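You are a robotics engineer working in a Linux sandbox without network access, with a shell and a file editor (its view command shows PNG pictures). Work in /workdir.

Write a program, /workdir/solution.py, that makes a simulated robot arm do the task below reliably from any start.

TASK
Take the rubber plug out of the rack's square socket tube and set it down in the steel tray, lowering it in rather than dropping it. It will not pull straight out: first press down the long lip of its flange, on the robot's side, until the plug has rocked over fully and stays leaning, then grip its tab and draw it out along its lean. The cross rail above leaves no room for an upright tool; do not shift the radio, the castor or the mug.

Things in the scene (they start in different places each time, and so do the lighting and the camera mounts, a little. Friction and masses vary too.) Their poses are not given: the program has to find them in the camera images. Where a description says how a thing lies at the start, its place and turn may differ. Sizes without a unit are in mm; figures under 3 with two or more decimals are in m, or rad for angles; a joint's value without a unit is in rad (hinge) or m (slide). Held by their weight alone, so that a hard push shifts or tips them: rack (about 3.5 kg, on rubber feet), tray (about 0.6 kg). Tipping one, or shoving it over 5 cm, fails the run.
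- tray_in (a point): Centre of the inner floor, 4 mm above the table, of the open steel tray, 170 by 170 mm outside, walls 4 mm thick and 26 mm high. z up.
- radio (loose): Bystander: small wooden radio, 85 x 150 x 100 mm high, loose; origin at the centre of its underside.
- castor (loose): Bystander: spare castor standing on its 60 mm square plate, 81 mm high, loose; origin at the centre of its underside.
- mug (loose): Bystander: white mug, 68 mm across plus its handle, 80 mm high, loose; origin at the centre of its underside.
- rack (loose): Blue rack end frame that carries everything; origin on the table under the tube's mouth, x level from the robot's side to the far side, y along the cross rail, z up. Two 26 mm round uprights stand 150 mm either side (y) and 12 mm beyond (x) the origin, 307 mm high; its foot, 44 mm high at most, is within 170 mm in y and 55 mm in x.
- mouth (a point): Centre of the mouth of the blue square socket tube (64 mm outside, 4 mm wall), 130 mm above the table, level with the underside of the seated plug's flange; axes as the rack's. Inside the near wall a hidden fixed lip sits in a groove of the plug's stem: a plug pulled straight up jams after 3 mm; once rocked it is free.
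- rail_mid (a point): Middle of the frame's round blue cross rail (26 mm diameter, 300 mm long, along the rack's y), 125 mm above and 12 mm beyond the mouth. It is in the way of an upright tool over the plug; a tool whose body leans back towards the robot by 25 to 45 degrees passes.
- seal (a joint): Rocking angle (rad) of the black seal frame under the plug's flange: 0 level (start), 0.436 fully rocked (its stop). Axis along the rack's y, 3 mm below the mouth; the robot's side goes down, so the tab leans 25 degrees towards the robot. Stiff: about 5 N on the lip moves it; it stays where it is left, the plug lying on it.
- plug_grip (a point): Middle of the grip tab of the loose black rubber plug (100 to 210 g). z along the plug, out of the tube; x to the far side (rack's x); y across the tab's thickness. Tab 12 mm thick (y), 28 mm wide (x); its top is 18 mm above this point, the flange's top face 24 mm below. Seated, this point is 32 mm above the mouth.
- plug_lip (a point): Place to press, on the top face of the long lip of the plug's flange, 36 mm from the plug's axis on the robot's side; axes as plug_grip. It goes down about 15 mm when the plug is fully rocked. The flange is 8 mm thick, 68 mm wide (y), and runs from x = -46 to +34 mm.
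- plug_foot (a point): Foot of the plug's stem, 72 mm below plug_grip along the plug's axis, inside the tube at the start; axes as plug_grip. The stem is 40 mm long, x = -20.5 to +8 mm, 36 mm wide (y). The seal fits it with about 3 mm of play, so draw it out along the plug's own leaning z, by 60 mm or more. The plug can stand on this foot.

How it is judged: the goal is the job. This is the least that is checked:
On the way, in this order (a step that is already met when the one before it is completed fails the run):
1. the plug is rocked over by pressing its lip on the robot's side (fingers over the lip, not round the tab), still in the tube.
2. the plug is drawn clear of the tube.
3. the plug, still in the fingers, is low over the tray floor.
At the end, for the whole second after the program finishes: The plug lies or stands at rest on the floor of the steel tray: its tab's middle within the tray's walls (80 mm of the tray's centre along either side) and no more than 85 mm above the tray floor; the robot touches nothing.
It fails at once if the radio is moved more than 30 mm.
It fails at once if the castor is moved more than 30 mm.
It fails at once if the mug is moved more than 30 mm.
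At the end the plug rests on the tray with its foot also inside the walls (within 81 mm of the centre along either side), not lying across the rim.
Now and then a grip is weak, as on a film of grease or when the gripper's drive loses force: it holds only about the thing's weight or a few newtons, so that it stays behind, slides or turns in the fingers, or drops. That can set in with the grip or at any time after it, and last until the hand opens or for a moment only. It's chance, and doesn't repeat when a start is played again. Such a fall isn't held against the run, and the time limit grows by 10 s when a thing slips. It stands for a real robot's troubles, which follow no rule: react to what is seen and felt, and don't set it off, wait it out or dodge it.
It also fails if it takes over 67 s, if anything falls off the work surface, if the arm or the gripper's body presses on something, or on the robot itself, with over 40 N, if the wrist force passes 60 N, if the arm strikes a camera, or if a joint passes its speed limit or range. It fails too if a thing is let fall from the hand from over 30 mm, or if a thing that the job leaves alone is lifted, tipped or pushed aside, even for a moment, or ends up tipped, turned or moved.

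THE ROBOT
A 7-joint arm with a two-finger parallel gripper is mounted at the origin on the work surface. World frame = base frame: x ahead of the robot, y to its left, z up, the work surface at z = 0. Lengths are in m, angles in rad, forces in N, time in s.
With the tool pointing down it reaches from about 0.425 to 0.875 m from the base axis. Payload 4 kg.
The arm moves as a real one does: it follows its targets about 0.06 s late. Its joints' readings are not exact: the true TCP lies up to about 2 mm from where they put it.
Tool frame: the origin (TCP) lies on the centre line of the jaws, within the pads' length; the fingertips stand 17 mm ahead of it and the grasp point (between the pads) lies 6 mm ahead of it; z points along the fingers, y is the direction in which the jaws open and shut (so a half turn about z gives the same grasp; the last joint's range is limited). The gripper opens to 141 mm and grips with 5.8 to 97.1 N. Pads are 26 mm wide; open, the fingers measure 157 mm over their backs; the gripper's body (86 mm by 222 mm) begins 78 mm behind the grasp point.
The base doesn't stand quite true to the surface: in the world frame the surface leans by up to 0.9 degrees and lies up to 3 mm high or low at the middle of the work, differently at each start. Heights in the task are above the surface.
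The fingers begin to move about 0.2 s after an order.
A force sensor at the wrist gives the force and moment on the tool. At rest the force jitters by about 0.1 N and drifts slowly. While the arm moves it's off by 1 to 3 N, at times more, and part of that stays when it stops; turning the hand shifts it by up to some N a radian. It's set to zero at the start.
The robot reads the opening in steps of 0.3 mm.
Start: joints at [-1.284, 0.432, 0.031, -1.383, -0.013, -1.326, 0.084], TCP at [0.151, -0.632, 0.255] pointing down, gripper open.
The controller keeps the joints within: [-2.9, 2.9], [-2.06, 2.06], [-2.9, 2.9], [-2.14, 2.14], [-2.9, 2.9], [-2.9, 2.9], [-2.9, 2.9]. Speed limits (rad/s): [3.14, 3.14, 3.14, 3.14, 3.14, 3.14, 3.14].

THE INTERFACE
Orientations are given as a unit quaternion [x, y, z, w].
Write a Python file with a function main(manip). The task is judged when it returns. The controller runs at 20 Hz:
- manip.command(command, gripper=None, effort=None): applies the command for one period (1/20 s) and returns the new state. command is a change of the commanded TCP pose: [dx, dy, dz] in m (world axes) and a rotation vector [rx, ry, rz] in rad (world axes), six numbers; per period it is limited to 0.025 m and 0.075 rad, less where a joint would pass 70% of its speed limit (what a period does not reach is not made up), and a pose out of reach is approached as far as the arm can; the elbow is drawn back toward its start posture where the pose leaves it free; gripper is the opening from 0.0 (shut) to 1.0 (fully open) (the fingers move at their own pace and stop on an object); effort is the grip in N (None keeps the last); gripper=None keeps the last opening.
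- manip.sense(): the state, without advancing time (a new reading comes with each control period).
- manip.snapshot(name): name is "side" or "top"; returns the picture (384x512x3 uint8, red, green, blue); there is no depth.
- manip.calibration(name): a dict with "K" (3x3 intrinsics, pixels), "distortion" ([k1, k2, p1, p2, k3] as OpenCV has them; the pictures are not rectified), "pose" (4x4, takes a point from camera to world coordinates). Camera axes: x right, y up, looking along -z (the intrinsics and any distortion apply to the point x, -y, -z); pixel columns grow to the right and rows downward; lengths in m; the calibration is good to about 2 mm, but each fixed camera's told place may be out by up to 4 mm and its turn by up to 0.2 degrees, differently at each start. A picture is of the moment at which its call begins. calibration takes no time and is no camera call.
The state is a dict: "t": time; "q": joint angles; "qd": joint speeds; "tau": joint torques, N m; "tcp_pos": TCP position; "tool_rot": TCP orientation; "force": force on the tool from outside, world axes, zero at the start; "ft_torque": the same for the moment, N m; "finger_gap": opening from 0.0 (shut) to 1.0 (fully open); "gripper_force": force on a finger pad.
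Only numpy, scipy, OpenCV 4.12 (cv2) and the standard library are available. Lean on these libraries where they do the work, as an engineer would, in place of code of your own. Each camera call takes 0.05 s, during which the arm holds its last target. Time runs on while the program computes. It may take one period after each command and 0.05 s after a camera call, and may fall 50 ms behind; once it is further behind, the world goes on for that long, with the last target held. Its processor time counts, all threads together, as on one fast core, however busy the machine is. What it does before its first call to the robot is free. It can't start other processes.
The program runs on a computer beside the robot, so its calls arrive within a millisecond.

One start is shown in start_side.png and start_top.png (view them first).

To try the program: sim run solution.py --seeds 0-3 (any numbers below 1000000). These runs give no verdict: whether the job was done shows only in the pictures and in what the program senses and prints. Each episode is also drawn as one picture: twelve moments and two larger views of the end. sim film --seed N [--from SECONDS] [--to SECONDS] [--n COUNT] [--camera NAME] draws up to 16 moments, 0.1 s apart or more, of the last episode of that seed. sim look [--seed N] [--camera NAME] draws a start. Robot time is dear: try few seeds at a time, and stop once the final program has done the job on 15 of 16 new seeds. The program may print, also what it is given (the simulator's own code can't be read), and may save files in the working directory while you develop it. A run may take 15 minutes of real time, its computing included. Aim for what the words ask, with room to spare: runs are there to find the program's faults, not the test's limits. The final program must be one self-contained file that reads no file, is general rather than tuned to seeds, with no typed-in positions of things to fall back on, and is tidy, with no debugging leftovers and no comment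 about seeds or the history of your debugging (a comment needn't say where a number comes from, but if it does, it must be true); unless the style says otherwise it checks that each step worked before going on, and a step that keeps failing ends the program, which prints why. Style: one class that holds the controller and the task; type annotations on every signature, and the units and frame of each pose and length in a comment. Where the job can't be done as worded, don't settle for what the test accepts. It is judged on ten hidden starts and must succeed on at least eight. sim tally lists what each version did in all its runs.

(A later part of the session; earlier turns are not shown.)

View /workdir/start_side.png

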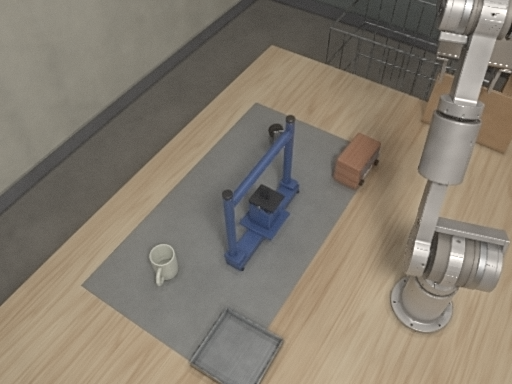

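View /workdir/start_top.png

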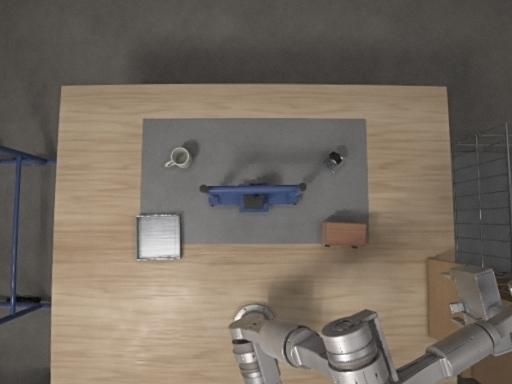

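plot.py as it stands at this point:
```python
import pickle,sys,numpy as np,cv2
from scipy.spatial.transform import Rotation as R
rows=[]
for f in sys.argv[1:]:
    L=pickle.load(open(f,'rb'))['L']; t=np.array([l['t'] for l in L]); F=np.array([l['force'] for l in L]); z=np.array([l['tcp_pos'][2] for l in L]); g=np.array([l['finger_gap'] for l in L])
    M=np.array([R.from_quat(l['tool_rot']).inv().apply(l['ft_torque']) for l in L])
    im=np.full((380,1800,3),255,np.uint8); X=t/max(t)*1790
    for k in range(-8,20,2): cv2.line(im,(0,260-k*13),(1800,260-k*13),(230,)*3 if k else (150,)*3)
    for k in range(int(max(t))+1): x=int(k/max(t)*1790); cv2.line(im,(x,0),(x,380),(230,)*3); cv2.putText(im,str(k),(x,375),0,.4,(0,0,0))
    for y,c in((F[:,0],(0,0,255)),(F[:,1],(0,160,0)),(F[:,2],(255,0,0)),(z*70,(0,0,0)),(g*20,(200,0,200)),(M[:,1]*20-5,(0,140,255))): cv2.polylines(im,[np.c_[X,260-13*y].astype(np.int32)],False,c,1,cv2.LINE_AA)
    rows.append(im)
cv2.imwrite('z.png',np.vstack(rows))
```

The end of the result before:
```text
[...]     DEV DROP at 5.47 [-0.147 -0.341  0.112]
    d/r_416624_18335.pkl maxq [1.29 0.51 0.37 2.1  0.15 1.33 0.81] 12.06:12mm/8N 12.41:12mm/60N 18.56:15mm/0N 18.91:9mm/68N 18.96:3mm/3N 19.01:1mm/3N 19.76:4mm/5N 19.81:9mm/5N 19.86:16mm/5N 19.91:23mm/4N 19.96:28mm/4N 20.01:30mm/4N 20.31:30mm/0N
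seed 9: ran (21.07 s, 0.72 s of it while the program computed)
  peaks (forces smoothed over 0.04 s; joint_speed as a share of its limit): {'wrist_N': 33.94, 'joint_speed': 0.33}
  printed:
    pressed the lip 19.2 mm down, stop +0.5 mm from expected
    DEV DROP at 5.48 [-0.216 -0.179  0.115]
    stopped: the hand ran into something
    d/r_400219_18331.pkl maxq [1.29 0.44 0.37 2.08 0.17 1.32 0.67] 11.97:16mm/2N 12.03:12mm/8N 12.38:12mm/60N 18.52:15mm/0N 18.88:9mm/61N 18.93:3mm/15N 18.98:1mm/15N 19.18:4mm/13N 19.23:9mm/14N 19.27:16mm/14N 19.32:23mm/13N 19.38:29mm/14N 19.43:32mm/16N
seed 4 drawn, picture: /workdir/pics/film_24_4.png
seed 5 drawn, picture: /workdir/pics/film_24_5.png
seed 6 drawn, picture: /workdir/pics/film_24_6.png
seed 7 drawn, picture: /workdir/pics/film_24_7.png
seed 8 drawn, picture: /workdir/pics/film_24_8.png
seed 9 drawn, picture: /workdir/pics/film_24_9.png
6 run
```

```bash
cd /workdir; sim film --seed 6 --from 13.4 --to 22 --n 12; python3 plot.py d/r_429819* d/r_400219* d/r_391145*; python3 - <<'E'
import pickle,glob,cv2,numpy as np
V=[]
for f in sorted(glob.glob('d/r_*')):
    D=pickle.load(open(f,'rb')); V.append(np.vstack([cv2.resize(D['end']['side'][60:384,80:404],(648,648),interpolation=cv2.INTER_CUBIC),cv2.resize(D['end']['top'][110:290,120:390],(648,432),interpolation=cv2.INTER_CUBIC)]))
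cv2.imwrite('z2.png',np.vstack([np.hstack(V[:3]),np.hstack(V[3:])])[...,::-1])
E
```

View /workdir/z.png

View /workdir/z2.png

```text
picture: /workdir/pics/part_1_6.png
```

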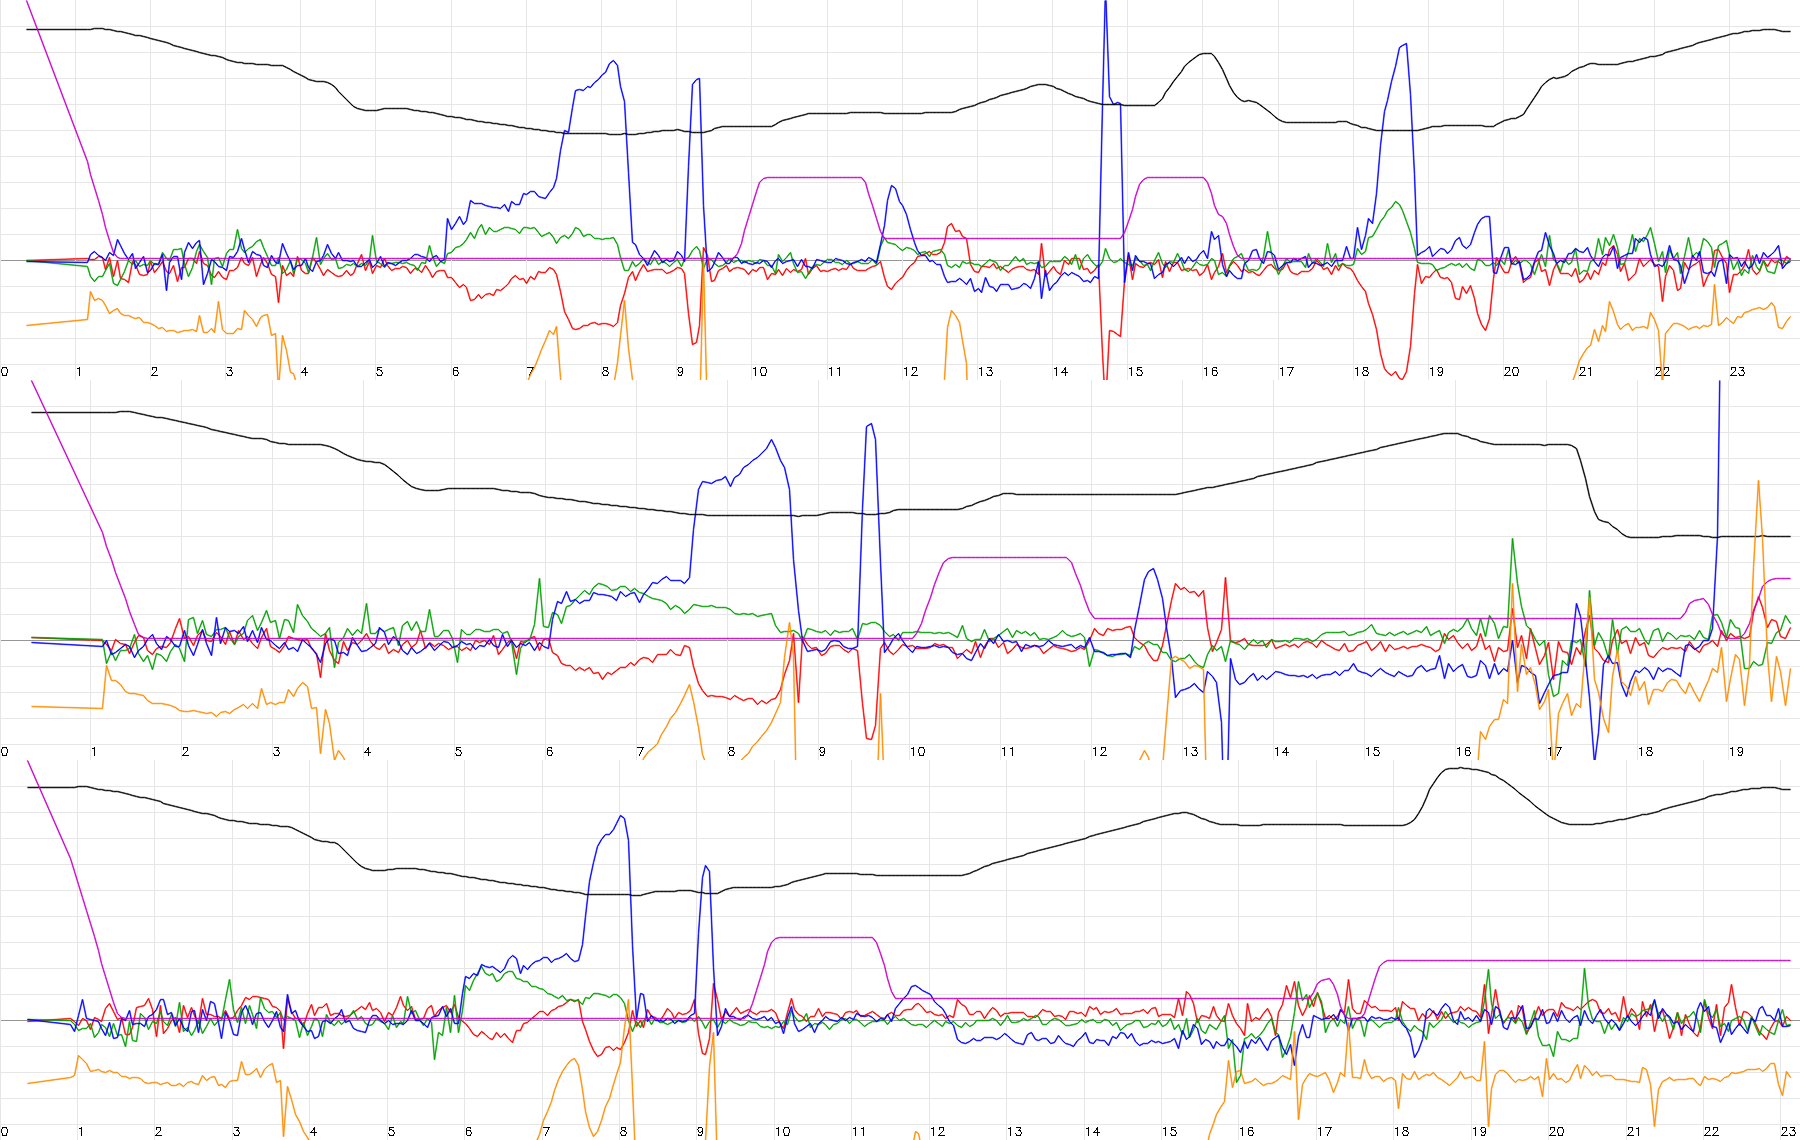

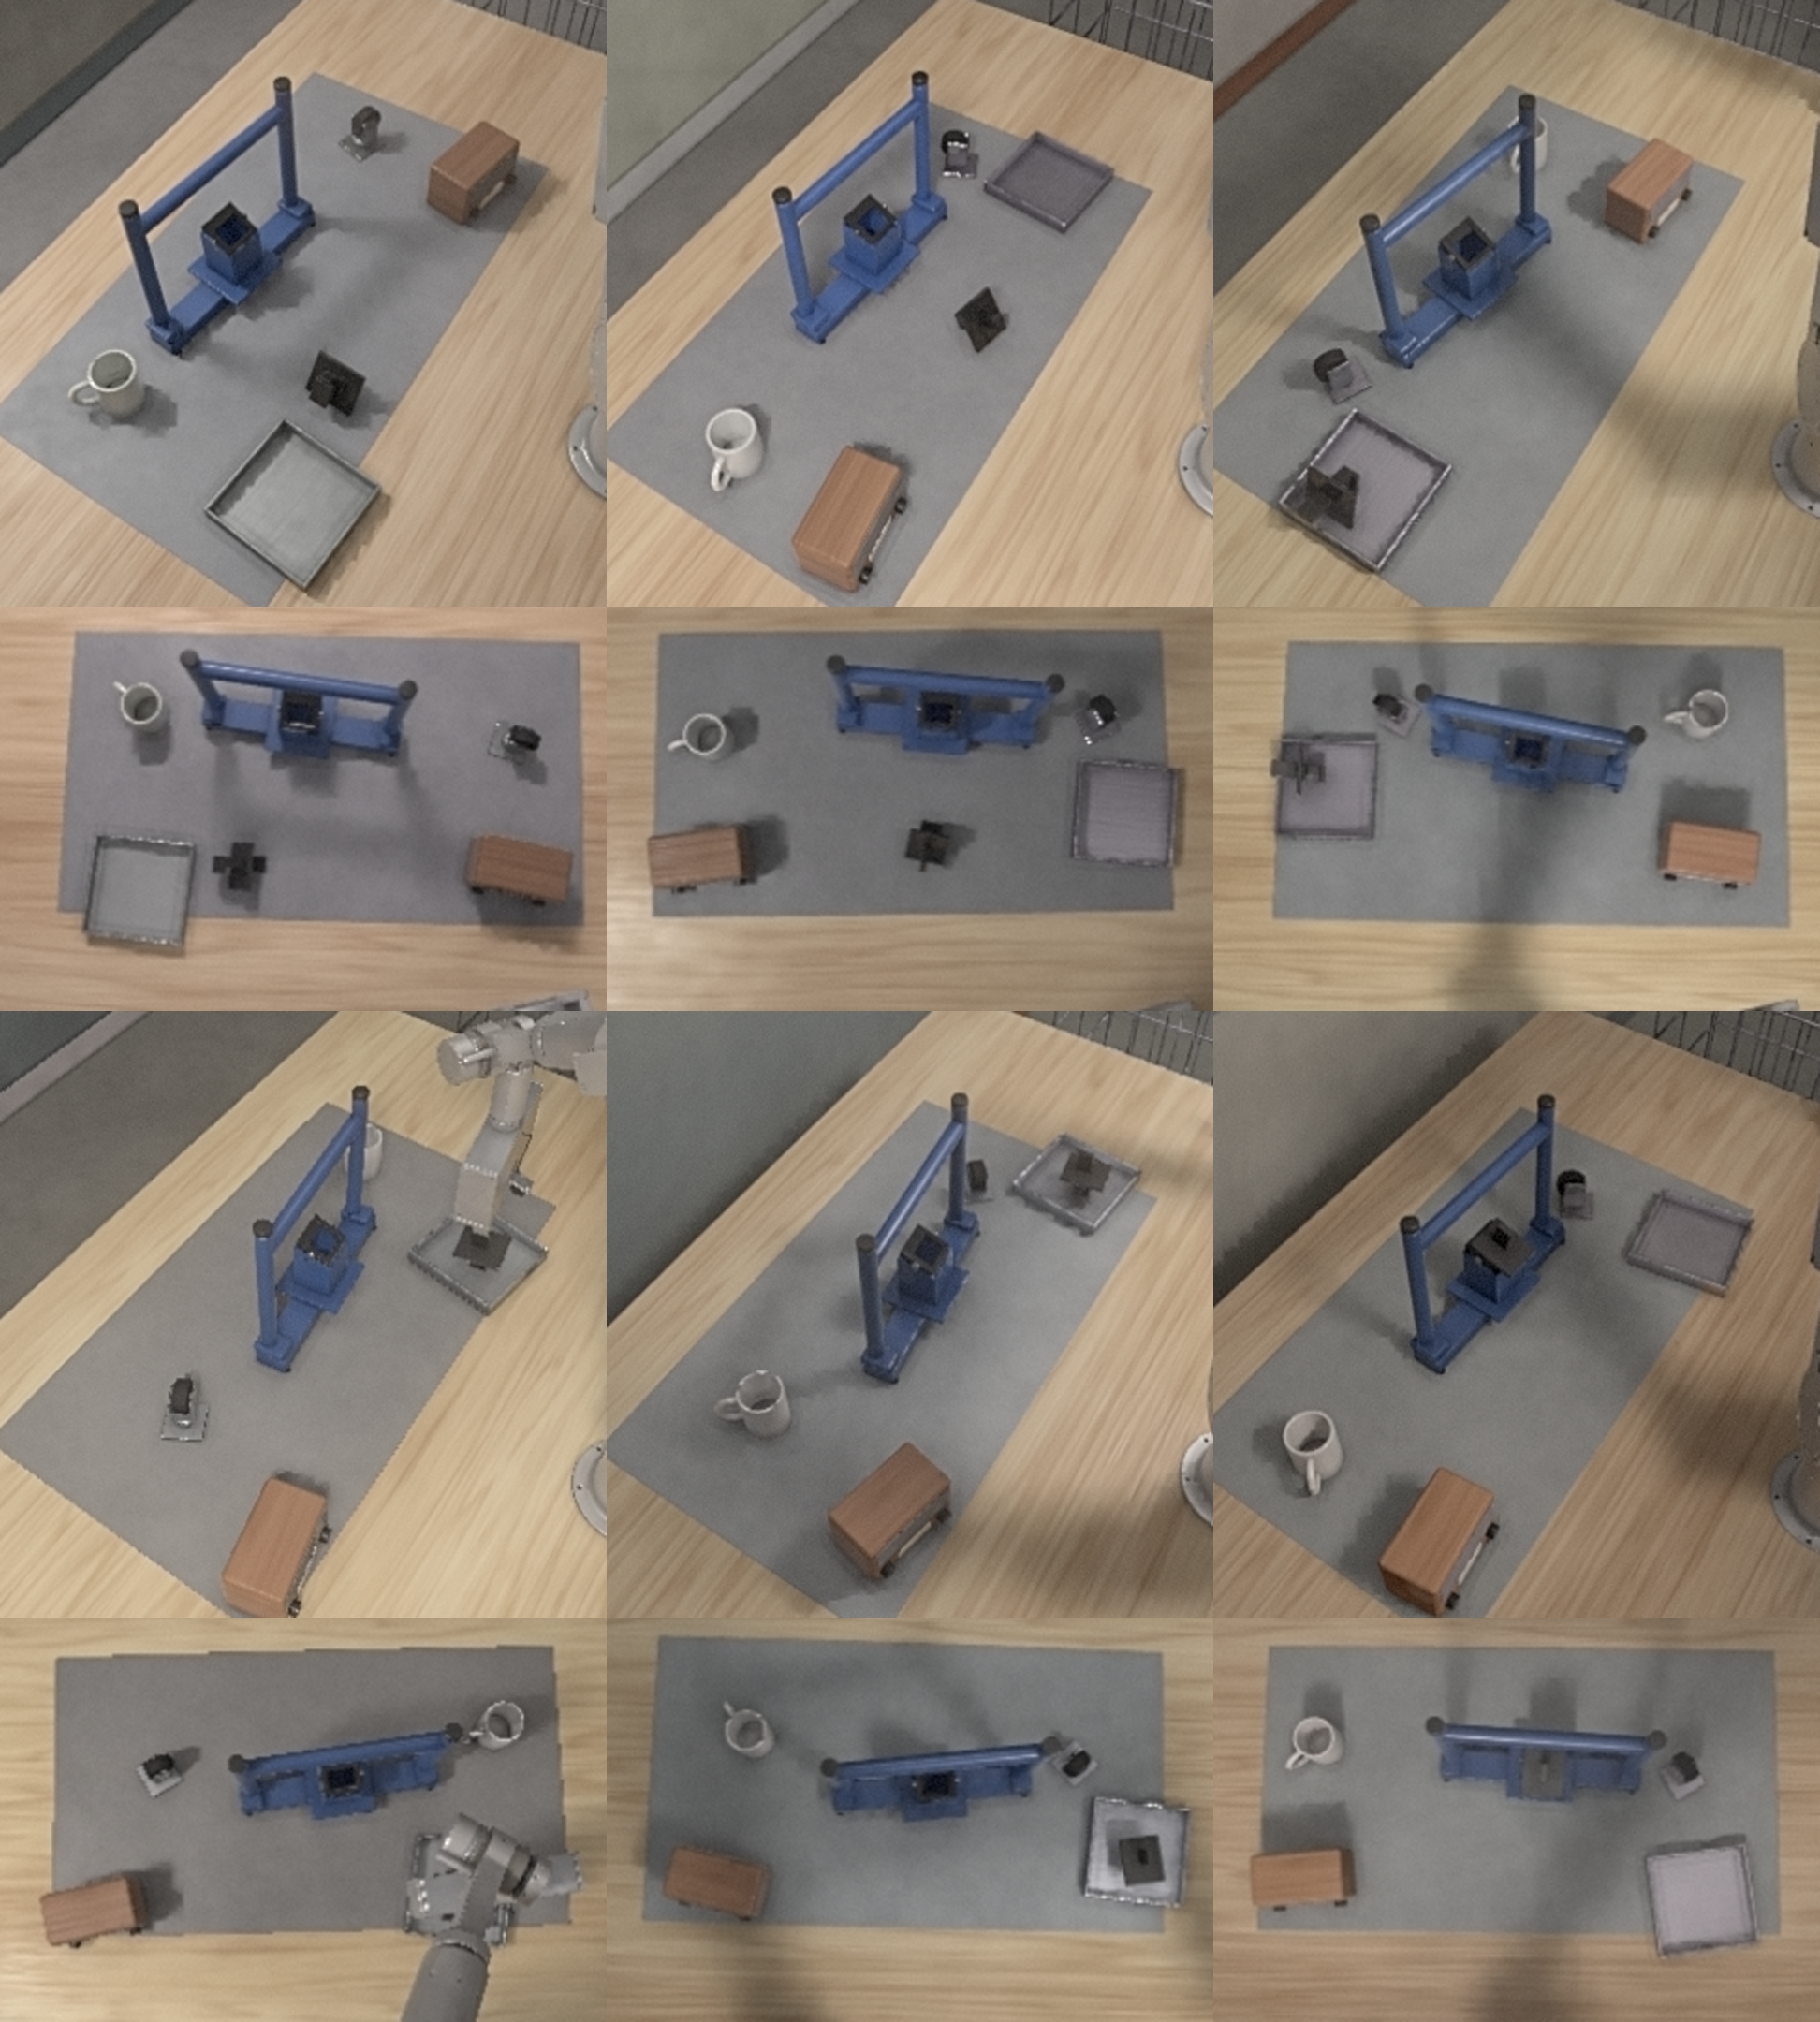

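```bash
cd /workdir; python3 - <<'E'
import pickle,glob,cv2,numpy as np
from scipy.spatial.transform import Rotation as R
np.set_printoptions(suppress=True,linewidth=200)
V=[]
for f in sorted(glob.glob('d/r_*')):
    D=pickle.load(open(f,'rb')); L=D['L']; k=[i for i,l in enumerate(L) if l.get('effort')==60][0]
    yaw=R.from_quat(L[k]['tool_rot']).as_euler('ZYX'); pr=R.from_euler('ZY',[yaw[0],-.436]); f0=np.mean([l['force'] for l in L[k-18:k-15]],0)
    print(f,np.degrees(yaw[1]).round(1))
    P=np.array([pr.inv().apply(l['tcp_pos']-L[k]['tcp_pos'])*1e3 for l in L[k+6:k+32]]);F=np.array([pr.inv().apply(l['force']-f0) for l in L[k+6:k+32]])
    for nm,a in(('z',P[:,2]),('x',P[:,0]),('fx',F[:,0]),('fy',F[:,1]),('fz',F[:,2])): print('%3s'%nm,' '.join('%5.1f'%v for v in a))
    if len(D['P'])<12: continue
    col=[]
    for n in('side','top'):
        I=[p[2] for p in D['P'] if p[1]==n]; a,b=np.mean(I[:3],0).mean(2),np.mean(I[3:6],0).mean(2)
        col.append(np.clip((b+3)/(a+3)*200,0,255)[60:384,60:420])
    V.append(np.vstack(col))
cv2.imwrite('z.png',np.hstack(V).astype(np.uint8))
E
```

View /workdir/z.png

```text
d/r_366942_18309.pkl -25.0
  z   0.2   0.2   0.2   0.3   0.4   0.8   2.0   3.5   5.4   7.3   9.1  10.8  12.3  13.8  15.2  16.6  18.0  19.3  20.5  21.8  23.0  24.3  25.6  26.9  28.2  29.5
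  x   0.4   0.5   0.5   0.5   0.6   0.3  -0.2  -0.3  -0.2   0.2   0.4   0.6   0.6   0.6   0.6   0.6   0.6   0.6   0.5   0.5   0.4   0.4   0.3   0.3   0.3   0.3
 fx  -0.8  -0.6  -0.9  -0.6  -0.5  -0.8  -1.5  -1.3  -0.9  -1.0  -0.8  -0.5  -1.0  -0.9  -0.8  -1.0  -1.2  -0.8  -0.9  -0.6  -0.9  -1.0  -1.3  -0.5  -0.7  -1.1
 fy   0.0  -0.1   0.0  -0.1  -0.0   0.4  -0.2   0.1  -0.2  -0.5   0.4   0.5   0.0   0.3   0.0   0.1   0.1   0.2   0.3  -0.1  -0.1   0.1   0.2   0.1  -0.4  -0.4
 fz  -1.1  -1.7  -1.6  -1.9  -1.7  -2.0  -1.4  -1.8  -1.3  -2.1  -1.8  -1.7  -1.6  -1.4  -1.4  -0.9  -1.2  -1.4  -1.5  -1.3  -1.1  -1.5  -1.5  -1.8  -1.6  -1.8
d/r_388083_18313.pkl -25.0
  z   0.2   0.3   0.3   0.4   0.6   1.3   2.7   4.1   5.7   7.4   8.9  10.4  11.9  13.4  14.9  16.4  18.0  19.4  20.7  22.1  23.4  24.7  26.0  27.3  28.6  29.9
  x  -0.2  -0.2  -0.2  -0.2  -0.3  -0.3  -0.3  -0.3  -0.3  -0.3  -0.8  -1.0  -0.8  -0.7  -0.6  -0.2   0.3   0.6   0.8   0.8   0.9   0.9   1.0   1.0   1.1   1.1
 fx  -0.4  -0.3  -0.1   0.2   1.3   1.5   1.2   1.0   0.9   0.5  -0.3  -1.0  -0.3  -0.8  -0.9  -0.6  -0.7  -0.8  -1.2  -0.8  -0.4  -0.6  -0.7  -0.5  -0.5  -0.6
 fy  -0.5  -0.6  -0.6  -0.8  -0.5  -0.5  -0.1   0.3   0.1  -0.4  -0.5  -0.5  -0.3  -0.1  -0.1  -0.1  -0.1  -0.4   0.1   0.2   0.2  -0.2  -0.1  -0.4  -0.1  -0.1
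 fz  -0.4  -0.9  -1.4  -2.2  -2.7  -3.1  -2.5  -2.3  -2.6  -2.7  -1.9  -2.1  -1.7  -1.8  -2.0  -1.8  -2.2  -1.7  -1.4  -1.7  -2.1  -2.2  -2.2  -2.3  -2.1  -1.8
d/r_391145_18307.pkl -24.9
  z  -0.0   0.0   0.0   0.1   0.4   1.2   2.7   4.3   6.0   7.9   9.9  11.7  13.4  14.9  16.3  17.7  19.0  20.2  21.4  22.6  23.8  25.1  26.3  27.6  28.9  30.1
  x   0.1   0.1   0.1   0.1   0.1   0.2   0.4   0.7   0.9   1.3   1.8   2.2   2.5   2.6   2.6   2.6   2.6   2.6   2.6   2.6   2.6   2.7   2.7   2.8   2.9   2.9
 fx  -0.3  -0.3  -0.6   0.2  -0.2  -0.4  -0.8  -0.8  -0.7  -0.7  -1.1  -0.7  -0.4  -0.6  -0.9  -0.6  -0.7  -0.7  -0.8  -0.8  -0.9  -0.8  -0.8  -1.1  -0.9  -0.5
 fy  -0.1  -0.2  -0.1  -0.2  -0.4  -0.0  -0.5  -0.3   0.0   0.0  -0.1  -0.0   0.2  -0.0  -0.4  -0.0   0.4  -0.2  -0.2  -0.1   0.2  -0.0   0.1   0.3   0.3  -0.2
 fz   0.3  -0.3  -0.5  -2.1  -2.1  -2.1  -1.7  -1.5  -1.7  -1.7  -1.3  -1.5  -1.7  -1.7  -1.4  -1.2  -1.3  -1.7  -1.8  -1.9  -2.0  -1.1  -1.0  -1.5  -1.6  -1.6
d/r_400219_18331.pkl -23.1
  z  -0.2  -0.1  -0.1  -0.0   0.1   0.3   1.2   2.3   3.5   4.8   6.1   7.5   8.8   9.9  10.9  12.2  12.7  14.2  15.1  15.8  17.1  18.5  19.8  21.1  22.4  23.7
  x   0.1   0.1   0.1   0.0  -0.1  -0.2  -0.2  -0.1  -0.1  -0.1  -0.1  -0.1  -1.1  -2.0  -1.9  -1.7  -2.0  -0.5   0.1   0.1   0.5   0.6   0.7   0.8   0.9   1.0
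 fx   1.6   1.3   1.6   2.1   2.7   2.6   2.4   2.6   2.4   2.5   2.0   2.2   0.4  -1.3  -0.9  -1.3  -2.4   0.1  -0.7  -0.9  -0.6  -0.8  -0.7  -1.0  -0.8  -0.9
 fy  -0.4  -0.4  -1.1  -1.3  -2.2  -2.4  -2.1  -2.1  -1.7  -2.3  -2.6  -2.8  -1.4  -0.5  -1.0  -0.8  -2.5  -0.2  -0.4  -0.6  -0.9  -0.5  -0.1  -0.4  -0.2  -0.7
 fz   5.6   4.8   3.0   0.4  -2.6  -5.8  -5.1  -5.1  -4.8  -4.6  -4.7  -5.2  -2.6  -2.2  -2.9  -6.1 -17.5  -1.3  -2.7  -3.1  -3.0  -2.5  -2.2  -2.7  -2.4  -2.7
d/r_416624_18335.pkl -22.1
  z   0.1   0.1   0.1   0.1   0.2   0.9   2.2   3.7   5.2   6.7   8.1   9.5  10.8  12.2  13.6  15.0  16.4  17.8  19.2  20.6  21.9  23.2  24.4  25.7  26.9  28.2
  x   0.0   0.1   0.1   0.1   0.1  -0.0  -0.1  -0.1  -0.1  -0.1  -0.2  -1.1  -1.1  -1.2  -1.2  -0.7  -0.2  -0.0  -0.1  -0.1  -0.2  -0.2  -0.3  -0.3  -0.3  -0.3
 fx  -0.4  -0.2  -0.5  -0.3  -0.1   0.6   0.8   0.9   1.1   1.5  -0.2  -1.2   0.1  -0.7  -0.5   0.1   1.1   0.8   1.1   1.0   1.3   1.8   2.7   2.6   3.0   2.6
 fy   0.1  -0.0  -0.0  -0.3  -0.1  -0.4  -0.8  -0.5  -0.2  -0.1  -0.4   0.3   0.4   0.2  -0.3   0.2  -0.5  -0.5   0.2   0.3   0.4   0.9   1.2   1.0   1.8   2.0
 fz  -1.3  -1.1  -1.2  -1.2  -1.9  -2.1  -2.0  -2.2  -2.0  -1.9  -1.3  -1.7  -0.9  -1.3  -1.1  -1.5  -2.4  -1.3  -1.5  -1.2  -2.0  -1.8  -2.2  -3.1  -3.6  -3.7
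d/r_429819_18313.pkl -25.1
  z   0.1   0.1   0.1   0.2   0.4   1.2   2.5   3.9   5.5   7.0   8.6   9.9  11.5  13.0  14.6  16.1  17.5  18.9  20.3  21.6  23.0  24.3  25.6  26.9  28.2  29.5
  x   0.0   0.1   0.1   0.0  -0.1  -0.1  -0.0  -0.0   0.0   0.0  -0.5  -1.2  -0.8  -0.5   0.1   0.4   0.7   0.9   1.3   1.5   1.6   1.6   1.7   1.7   1.8   1.8
 fx   0.9   0.8   0.9   1.2   2.2   2.5   1.9   2.1   1.6   1.3  -0.3  -1.2  -1.2  -0.9  -0.4  -0.8  -0.5  -1.1  -0.6  -0.8  -1.1  -1.1  -0.9  -0.7  -0.7  -0.8
 fy   0.9   1.0   1.0   0.7  -0.0  -0.1   0.0  -0.2   0.2   0.1   0.1  -0.2  -0.2  -0.3  -0.0   0.2   0.1  -0.0  -0.6  -0.2  -0.2   0.1   0.5   0.1   0.3  -0.2
 fz  -0.2  -0.5  -0.6  -1.7  -2.7  -2.7  -2.4  -2.3  -2.3  -2.4  -1.2  -1.8  -1.6  -2.1  -1.0  -1.6  -1.9  -2.0  -1.6  -1.4  -1.3  -1.8  -1.7  -1.7  -1.4  -1.5
```

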